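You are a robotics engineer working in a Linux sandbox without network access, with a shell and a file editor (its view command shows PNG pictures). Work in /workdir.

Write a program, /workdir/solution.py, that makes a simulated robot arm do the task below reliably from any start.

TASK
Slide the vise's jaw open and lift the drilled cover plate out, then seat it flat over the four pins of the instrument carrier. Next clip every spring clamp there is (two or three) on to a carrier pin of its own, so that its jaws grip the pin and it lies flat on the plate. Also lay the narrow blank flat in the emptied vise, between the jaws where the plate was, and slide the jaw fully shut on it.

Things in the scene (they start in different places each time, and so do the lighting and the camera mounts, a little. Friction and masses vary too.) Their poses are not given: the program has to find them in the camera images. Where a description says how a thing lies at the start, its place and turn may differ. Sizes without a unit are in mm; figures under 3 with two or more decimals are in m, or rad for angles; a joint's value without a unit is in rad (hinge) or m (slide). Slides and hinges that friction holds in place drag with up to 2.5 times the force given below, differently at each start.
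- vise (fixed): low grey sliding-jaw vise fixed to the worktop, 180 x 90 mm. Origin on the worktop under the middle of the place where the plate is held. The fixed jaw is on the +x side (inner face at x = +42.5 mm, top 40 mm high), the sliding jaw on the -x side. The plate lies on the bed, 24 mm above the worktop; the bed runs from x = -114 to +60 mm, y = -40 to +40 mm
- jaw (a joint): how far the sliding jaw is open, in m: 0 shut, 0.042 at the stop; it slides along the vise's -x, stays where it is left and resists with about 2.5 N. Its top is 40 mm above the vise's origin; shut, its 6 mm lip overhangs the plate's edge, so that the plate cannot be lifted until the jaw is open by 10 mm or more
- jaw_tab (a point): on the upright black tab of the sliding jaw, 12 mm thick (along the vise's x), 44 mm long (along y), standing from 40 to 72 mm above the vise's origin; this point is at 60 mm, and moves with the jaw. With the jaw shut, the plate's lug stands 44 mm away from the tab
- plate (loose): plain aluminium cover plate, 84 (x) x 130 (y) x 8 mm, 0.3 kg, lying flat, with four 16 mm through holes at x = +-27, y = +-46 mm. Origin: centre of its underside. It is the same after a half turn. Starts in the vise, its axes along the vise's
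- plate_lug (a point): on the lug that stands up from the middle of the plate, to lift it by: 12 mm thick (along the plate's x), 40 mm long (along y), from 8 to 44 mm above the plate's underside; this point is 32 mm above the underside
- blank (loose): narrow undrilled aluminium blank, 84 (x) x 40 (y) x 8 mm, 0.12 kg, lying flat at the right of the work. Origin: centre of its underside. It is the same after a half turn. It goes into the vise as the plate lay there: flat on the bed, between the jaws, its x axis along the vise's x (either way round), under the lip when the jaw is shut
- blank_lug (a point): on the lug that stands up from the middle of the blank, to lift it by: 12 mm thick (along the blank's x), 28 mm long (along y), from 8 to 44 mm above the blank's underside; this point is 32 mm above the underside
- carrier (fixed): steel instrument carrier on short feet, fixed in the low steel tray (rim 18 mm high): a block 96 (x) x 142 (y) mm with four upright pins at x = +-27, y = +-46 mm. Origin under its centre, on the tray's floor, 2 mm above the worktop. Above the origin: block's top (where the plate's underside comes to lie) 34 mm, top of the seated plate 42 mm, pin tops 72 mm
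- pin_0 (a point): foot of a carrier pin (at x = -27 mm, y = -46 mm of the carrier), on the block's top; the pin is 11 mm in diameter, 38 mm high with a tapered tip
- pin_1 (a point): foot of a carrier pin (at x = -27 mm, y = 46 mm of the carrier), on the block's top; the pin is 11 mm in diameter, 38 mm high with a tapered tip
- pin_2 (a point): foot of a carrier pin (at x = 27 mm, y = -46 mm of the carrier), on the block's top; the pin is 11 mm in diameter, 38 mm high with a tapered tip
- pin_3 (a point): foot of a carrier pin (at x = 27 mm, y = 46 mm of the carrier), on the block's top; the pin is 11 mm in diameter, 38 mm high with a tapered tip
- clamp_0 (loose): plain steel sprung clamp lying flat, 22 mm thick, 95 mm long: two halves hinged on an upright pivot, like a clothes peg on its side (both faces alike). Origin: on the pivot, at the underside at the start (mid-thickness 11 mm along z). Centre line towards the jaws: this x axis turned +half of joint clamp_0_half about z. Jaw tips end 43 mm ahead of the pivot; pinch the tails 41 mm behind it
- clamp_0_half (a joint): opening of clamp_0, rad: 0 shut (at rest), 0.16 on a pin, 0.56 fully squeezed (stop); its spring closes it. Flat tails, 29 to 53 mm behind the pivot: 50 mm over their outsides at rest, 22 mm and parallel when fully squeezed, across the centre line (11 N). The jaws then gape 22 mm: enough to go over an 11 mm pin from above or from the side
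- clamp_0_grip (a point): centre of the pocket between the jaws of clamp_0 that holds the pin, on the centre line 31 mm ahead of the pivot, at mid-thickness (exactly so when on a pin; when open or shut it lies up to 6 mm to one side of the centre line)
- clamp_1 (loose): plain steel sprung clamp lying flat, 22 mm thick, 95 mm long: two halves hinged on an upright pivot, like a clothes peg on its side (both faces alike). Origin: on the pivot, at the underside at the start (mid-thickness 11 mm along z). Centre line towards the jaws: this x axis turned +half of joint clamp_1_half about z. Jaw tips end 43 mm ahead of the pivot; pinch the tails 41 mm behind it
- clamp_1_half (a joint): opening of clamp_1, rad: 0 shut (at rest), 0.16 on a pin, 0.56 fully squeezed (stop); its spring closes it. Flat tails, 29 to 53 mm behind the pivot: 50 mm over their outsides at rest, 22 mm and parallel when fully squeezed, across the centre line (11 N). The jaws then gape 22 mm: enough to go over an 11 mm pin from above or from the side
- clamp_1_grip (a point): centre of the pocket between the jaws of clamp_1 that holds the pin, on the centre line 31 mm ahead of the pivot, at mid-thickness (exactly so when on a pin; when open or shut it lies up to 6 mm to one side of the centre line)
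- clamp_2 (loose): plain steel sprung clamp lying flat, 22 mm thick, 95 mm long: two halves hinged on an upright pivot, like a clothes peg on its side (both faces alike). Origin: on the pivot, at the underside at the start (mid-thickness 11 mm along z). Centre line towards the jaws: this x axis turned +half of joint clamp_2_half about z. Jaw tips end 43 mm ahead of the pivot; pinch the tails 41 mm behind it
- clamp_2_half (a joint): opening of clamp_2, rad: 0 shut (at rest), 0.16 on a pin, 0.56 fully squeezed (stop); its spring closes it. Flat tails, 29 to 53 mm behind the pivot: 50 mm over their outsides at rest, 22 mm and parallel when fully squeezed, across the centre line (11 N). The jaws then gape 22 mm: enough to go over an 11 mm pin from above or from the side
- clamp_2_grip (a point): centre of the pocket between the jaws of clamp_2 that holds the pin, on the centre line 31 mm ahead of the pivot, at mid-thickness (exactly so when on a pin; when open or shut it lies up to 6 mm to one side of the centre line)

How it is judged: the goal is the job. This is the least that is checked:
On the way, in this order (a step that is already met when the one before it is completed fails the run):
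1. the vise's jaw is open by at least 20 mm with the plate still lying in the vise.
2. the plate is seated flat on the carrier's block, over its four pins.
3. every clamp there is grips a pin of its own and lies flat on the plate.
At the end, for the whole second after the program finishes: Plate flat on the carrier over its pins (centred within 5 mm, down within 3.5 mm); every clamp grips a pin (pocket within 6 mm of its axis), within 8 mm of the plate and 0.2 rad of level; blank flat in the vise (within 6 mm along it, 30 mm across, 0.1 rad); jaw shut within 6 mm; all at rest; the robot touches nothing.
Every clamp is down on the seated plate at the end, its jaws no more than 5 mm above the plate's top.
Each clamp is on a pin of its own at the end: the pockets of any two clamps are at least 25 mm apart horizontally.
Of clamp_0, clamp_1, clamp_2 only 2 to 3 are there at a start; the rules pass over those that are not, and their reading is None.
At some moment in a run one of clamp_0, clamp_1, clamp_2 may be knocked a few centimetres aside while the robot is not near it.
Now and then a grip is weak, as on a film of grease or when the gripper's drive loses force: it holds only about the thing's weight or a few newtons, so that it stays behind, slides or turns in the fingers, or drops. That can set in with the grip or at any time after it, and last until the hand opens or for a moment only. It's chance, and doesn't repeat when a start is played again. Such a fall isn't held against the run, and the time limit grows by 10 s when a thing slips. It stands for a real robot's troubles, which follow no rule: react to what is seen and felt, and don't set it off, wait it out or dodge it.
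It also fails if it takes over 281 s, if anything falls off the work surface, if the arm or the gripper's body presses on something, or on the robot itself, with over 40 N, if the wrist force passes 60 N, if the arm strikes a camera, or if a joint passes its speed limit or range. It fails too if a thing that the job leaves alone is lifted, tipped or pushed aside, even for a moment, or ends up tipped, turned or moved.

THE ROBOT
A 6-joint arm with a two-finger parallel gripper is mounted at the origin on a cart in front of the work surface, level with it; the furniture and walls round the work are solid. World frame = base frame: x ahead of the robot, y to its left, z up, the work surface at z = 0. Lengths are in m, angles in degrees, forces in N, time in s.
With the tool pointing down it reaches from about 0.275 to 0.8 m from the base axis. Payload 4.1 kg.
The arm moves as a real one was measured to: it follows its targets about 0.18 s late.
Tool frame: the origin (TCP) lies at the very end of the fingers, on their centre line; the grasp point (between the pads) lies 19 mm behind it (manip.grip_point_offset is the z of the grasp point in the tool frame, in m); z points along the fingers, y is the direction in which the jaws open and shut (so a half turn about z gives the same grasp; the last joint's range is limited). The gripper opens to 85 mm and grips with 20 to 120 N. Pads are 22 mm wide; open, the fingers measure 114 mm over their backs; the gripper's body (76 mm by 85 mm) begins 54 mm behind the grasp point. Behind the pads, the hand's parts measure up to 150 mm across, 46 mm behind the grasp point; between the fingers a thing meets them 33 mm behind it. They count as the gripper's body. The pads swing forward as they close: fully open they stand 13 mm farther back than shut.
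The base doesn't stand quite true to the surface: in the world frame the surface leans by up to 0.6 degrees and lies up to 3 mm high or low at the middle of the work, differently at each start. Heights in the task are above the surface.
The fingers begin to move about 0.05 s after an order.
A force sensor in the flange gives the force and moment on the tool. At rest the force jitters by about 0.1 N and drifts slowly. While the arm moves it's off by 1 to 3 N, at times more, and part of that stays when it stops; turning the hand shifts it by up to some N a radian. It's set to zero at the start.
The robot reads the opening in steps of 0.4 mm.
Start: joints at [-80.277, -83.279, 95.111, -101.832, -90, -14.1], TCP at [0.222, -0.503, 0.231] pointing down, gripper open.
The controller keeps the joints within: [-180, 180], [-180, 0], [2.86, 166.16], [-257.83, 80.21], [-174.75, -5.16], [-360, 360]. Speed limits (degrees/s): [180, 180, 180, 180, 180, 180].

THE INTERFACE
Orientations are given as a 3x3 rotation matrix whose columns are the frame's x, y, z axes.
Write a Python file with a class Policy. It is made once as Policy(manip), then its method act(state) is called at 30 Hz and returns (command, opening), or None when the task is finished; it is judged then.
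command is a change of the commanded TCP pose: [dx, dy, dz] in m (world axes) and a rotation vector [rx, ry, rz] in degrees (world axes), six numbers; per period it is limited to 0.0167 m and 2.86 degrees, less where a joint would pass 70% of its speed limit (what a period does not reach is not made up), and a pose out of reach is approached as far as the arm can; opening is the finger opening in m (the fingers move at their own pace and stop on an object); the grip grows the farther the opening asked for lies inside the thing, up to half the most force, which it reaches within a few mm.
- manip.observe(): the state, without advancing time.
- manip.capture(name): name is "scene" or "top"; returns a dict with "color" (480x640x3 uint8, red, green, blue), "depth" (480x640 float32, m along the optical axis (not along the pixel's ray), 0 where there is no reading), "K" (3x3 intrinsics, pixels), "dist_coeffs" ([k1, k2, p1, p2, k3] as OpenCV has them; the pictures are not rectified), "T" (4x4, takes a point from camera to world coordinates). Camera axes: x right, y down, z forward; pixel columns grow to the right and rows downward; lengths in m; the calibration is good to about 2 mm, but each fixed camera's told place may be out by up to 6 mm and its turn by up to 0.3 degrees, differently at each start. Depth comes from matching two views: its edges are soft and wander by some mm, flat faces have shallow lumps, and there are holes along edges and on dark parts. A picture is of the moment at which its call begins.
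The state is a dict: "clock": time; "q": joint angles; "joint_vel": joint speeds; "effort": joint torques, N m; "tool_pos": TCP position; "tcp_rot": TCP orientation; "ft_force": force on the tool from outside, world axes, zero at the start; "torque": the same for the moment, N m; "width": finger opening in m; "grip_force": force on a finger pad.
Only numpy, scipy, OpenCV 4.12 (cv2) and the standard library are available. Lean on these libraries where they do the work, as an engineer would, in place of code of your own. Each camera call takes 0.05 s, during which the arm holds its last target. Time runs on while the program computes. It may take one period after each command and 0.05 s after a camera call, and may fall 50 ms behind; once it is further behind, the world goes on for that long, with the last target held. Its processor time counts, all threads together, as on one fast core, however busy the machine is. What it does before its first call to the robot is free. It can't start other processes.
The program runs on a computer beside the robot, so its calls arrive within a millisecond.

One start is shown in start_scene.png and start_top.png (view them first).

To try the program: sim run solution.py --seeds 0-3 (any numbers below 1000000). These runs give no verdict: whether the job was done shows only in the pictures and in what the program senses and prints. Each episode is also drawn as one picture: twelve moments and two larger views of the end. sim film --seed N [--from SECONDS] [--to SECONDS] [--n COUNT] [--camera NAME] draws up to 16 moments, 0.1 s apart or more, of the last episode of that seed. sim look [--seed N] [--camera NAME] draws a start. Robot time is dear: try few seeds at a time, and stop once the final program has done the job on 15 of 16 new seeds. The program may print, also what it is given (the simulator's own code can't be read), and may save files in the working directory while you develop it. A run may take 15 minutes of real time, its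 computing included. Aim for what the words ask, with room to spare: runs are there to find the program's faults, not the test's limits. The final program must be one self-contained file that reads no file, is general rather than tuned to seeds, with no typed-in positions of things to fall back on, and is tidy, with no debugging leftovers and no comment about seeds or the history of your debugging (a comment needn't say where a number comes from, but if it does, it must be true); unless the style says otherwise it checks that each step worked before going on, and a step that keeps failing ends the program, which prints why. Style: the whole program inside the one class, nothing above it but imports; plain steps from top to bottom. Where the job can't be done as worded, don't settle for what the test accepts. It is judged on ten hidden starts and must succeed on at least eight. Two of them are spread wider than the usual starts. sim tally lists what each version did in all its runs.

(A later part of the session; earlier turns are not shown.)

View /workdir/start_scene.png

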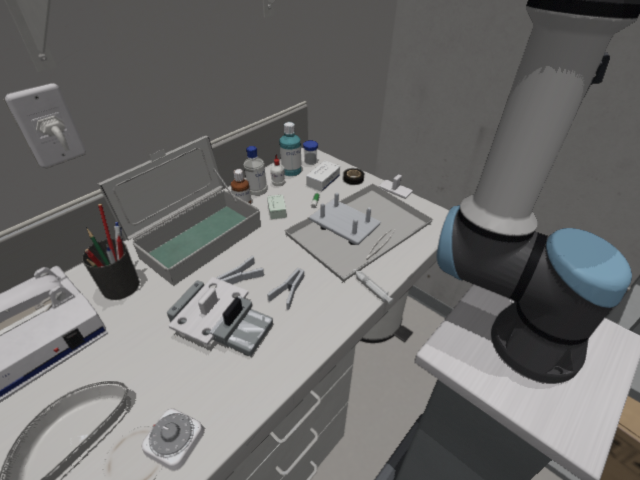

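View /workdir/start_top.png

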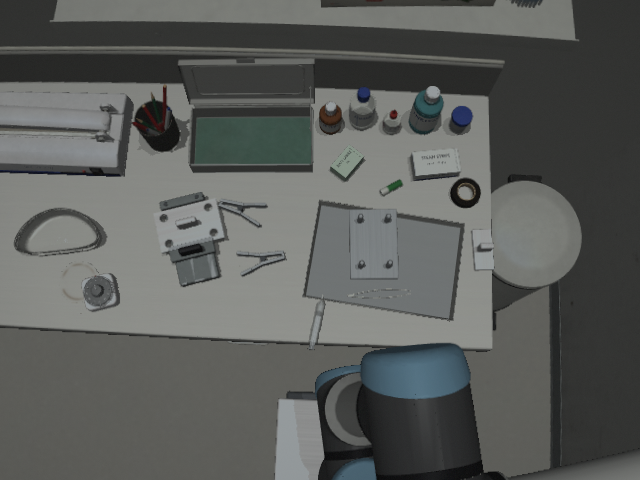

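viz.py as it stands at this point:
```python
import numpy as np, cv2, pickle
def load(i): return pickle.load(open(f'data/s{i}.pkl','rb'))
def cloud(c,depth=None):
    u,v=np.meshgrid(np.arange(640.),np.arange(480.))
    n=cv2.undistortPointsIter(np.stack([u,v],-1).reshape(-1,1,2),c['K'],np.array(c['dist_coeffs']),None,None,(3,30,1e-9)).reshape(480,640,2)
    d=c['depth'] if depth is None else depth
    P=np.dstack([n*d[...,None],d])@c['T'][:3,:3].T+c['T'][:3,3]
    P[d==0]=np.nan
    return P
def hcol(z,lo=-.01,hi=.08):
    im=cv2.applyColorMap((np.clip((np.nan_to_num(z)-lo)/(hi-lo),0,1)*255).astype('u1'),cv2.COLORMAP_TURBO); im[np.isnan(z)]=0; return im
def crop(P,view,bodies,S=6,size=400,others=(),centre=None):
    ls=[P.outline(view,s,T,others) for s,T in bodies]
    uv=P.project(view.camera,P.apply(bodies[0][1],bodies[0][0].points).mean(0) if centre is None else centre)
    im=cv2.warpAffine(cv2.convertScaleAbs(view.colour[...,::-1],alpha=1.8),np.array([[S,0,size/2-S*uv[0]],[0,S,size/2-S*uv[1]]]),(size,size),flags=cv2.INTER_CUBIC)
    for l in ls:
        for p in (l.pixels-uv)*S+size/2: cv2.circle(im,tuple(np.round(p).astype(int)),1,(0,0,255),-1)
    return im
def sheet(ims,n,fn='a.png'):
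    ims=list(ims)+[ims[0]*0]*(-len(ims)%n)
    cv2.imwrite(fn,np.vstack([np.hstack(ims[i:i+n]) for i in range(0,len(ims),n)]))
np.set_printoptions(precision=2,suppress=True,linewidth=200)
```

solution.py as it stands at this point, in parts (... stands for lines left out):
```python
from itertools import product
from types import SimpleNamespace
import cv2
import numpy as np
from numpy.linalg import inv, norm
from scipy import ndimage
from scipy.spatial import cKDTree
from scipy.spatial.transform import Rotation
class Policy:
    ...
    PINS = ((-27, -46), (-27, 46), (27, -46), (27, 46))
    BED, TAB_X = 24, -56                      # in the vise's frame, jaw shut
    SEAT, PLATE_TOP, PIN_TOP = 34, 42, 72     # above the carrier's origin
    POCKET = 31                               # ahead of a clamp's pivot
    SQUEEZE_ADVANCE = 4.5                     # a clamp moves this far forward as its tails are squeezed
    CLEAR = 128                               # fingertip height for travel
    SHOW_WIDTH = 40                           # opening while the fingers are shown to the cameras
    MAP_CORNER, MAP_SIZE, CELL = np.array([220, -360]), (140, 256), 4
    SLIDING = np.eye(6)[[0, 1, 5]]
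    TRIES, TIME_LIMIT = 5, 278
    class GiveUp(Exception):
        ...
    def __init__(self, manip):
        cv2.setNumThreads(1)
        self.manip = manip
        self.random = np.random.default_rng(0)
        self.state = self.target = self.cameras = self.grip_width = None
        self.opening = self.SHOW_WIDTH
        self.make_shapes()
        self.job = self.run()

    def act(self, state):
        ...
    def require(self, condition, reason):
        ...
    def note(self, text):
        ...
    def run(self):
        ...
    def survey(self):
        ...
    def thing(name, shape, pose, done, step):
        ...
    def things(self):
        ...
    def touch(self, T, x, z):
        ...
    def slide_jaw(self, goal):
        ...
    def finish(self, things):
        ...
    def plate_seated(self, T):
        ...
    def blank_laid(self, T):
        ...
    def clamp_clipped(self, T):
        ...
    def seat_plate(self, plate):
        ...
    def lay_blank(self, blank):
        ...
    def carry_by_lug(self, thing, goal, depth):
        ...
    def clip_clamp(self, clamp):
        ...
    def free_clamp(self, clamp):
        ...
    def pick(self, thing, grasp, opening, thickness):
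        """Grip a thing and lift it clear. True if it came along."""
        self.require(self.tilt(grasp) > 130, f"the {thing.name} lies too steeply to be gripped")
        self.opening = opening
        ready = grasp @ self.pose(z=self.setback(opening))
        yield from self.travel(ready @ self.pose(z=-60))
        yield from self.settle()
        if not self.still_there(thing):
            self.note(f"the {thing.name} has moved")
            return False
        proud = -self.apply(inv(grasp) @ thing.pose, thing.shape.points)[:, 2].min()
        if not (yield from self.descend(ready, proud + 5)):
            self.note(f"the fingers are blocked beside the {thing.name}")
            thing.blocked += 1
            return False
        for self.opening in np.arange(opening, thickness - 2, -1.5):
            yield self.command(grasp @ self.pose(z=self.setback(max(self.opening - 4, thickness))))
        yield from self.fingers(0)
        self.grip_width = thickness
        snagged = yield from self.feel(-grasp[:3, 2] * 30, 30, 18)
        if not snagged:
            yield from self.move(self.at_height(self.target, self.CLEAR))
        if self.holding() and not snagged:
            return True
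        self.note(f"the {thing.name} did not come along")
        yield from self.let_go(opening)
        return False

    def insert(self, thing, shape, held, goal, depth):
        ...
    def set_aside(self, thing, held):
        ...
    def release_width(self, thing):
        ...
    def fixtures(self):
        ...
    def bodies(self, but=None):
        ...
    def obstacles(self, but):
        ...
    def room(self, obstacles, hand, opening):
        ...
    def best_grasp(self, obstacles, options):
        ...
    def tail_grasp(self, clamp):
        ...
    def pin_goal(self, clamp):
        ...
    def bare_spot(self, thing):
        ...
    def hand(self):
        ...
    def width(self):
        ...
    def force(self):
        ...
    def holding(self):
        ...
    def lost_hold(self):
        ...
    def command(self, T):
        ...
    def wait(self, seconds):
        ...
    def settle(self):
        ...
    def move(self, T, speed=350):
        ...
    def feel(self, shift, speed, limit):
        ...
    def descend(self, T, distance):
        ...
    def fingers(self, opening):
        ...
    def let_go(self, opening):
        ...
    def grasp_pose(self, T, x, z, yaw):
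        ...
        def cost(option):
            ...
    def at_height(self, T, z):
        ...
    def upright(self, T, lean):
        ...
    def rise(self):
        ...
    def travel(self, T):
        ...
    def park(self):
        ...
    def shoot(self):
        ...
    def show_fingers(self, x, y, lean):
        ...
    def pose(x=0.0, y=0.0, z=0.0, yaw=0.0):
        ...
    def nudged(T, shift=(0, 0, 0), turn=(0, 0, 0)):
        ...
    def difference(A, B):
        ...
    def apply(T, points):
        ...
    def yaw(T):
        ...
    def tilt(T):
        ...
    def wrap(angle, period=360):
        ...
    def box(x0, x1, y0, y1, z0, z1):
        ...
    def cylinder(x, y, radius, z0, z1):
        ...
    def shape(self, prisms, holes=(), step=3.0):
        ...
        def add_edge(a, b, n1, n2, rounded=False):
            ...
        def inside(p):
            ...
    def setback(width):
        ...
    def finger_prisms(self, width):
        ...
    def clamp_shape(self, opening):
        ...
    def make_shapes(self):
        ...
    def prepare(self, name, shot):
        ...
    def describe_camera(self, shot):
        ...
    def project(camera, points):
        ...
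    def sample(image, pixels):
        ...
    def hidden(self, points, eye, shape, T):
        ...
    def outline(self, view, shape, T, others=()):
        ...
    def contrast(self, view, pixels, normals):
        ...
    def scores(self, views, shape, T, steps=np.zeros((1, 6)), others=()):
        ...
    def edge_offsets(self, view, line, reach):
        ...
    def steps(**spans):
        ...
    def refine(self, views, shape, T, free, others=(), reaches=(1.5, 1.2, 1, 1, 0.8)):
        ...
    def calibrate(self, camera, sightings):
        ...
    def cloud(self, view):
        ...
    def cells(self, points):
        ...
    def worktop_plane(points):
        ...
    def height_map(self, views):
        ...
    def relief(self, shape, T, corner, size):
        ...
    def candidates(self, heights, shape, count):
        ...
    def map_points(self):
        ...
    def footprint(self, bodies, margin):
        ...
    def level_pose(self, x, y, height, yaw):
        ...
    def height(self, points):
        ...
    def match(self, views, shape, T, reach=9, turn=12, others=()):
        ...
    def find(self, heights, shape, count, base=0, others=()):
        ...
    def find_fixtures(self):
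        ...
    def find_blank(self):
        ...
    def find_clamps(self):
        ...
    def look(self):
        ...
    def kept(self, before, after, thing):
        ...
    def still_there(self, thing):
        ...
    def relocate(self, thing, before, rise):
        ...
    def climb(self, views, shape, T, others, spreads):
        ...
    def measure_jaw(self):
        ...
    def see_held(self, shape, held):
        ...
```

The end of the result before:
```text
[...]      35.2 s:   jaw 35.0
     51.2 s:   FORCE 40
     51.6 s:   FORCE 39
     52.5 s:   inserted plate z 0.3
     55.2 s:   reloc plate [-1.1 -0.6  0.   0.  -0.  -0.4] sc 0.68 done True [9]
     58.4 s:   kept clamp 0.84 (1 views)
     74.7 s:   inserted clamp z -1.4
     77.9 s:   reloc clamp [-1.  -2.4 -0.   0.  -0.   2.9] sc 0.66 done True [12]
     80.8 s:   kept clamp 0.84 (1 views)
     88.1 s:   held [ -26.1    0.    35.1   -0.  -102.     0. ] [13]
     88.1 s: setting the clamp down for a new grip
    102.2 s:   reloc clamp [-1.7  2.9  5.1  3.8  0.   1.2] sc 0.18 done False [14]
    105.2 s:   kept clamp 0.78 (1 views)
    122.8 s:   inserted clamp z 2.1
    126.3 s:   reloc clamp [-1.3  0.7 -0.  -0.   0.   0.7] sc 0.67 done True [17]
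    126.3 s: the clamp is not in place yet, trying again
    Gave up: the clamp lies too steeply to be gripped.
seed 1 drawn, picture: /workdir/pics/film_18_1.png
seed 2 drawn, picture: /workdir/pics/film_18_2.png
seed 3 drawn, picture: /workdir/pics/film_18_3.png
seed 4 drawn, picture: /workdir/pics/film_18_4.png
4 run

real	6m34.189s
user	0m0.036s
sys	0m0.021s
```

```bash
cd /workdir; export OPENBLAS_NUM_THREADS=1; cat > rp.py <<'E'
from viz import *
import glob,sys,time
exec(open('solution.py').read())
P=Policy(None)
def get(key,n):
    d=pickle.load(open(glob.glob(f'runs/{key}/{n:02d}_*')[0],'rb'))
    if getattr(P,'key',None)!=key: P.cameras={c:P.describe_camera(s) for c,s in d['shots'].items()};P.key=key
    for c in P.cameras:P.cameras[c].T=d['camT'][c]
    for a in('vise','carrier','plane','jaw','grip_width','state'): setattr(P,a,d[a])
    d['V']=[P.prepare(c,s) for c,s in d['shots'].items()]
    if 'things' in d:
        t=d['things'];P.plate=P.thing('plate',P.plate_shape,t[0][1],P.plate_seated,None);P.blank=P.thing('blank',P.blank_shape,t[1][1],P.blank_laid,None)
        P.clamps=[P.thing('clamp',P.clipped_shape if P.clamp_clipped(T) else P.shut_shape,T,P.clamp_clipped,None) for _,T in t[2:]]
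    return d
def show(key,n):
    d=get(key,n)
    if 'held' in d: return [crop(P,d['V'][1],[(getattr(P,d['sh']),P.hand()@d['out'])],4,480,[(P.hand_shapes[P.grip_width],P.hand())],P.hand()[:3,3])]
    t=[t for t,p in zip(P.things(),d['pre']) if p[2] is not None][0]
    return [crop(P,v,[(t.shape,t.pose)],3,480) for v in d['V']]
if __name__=='__main__':
    sheet([im for a in sys.argv[1:] for n in a.split(':')[1].split(',') for im in show(a.split(':')[0],int(n))],4)
E
python3 rp.py 183261:10,11,12,16 155946:10,13,14,15,16 182192:13,14 160028:11,12; sim film --seed 1 --from 83 --to 90 --n 16 --camera scene
```

View /workdir/a.png

View /workdir/pics/film_18_1.png

```text
picture: /workdir/pics/part_0_1.png
```

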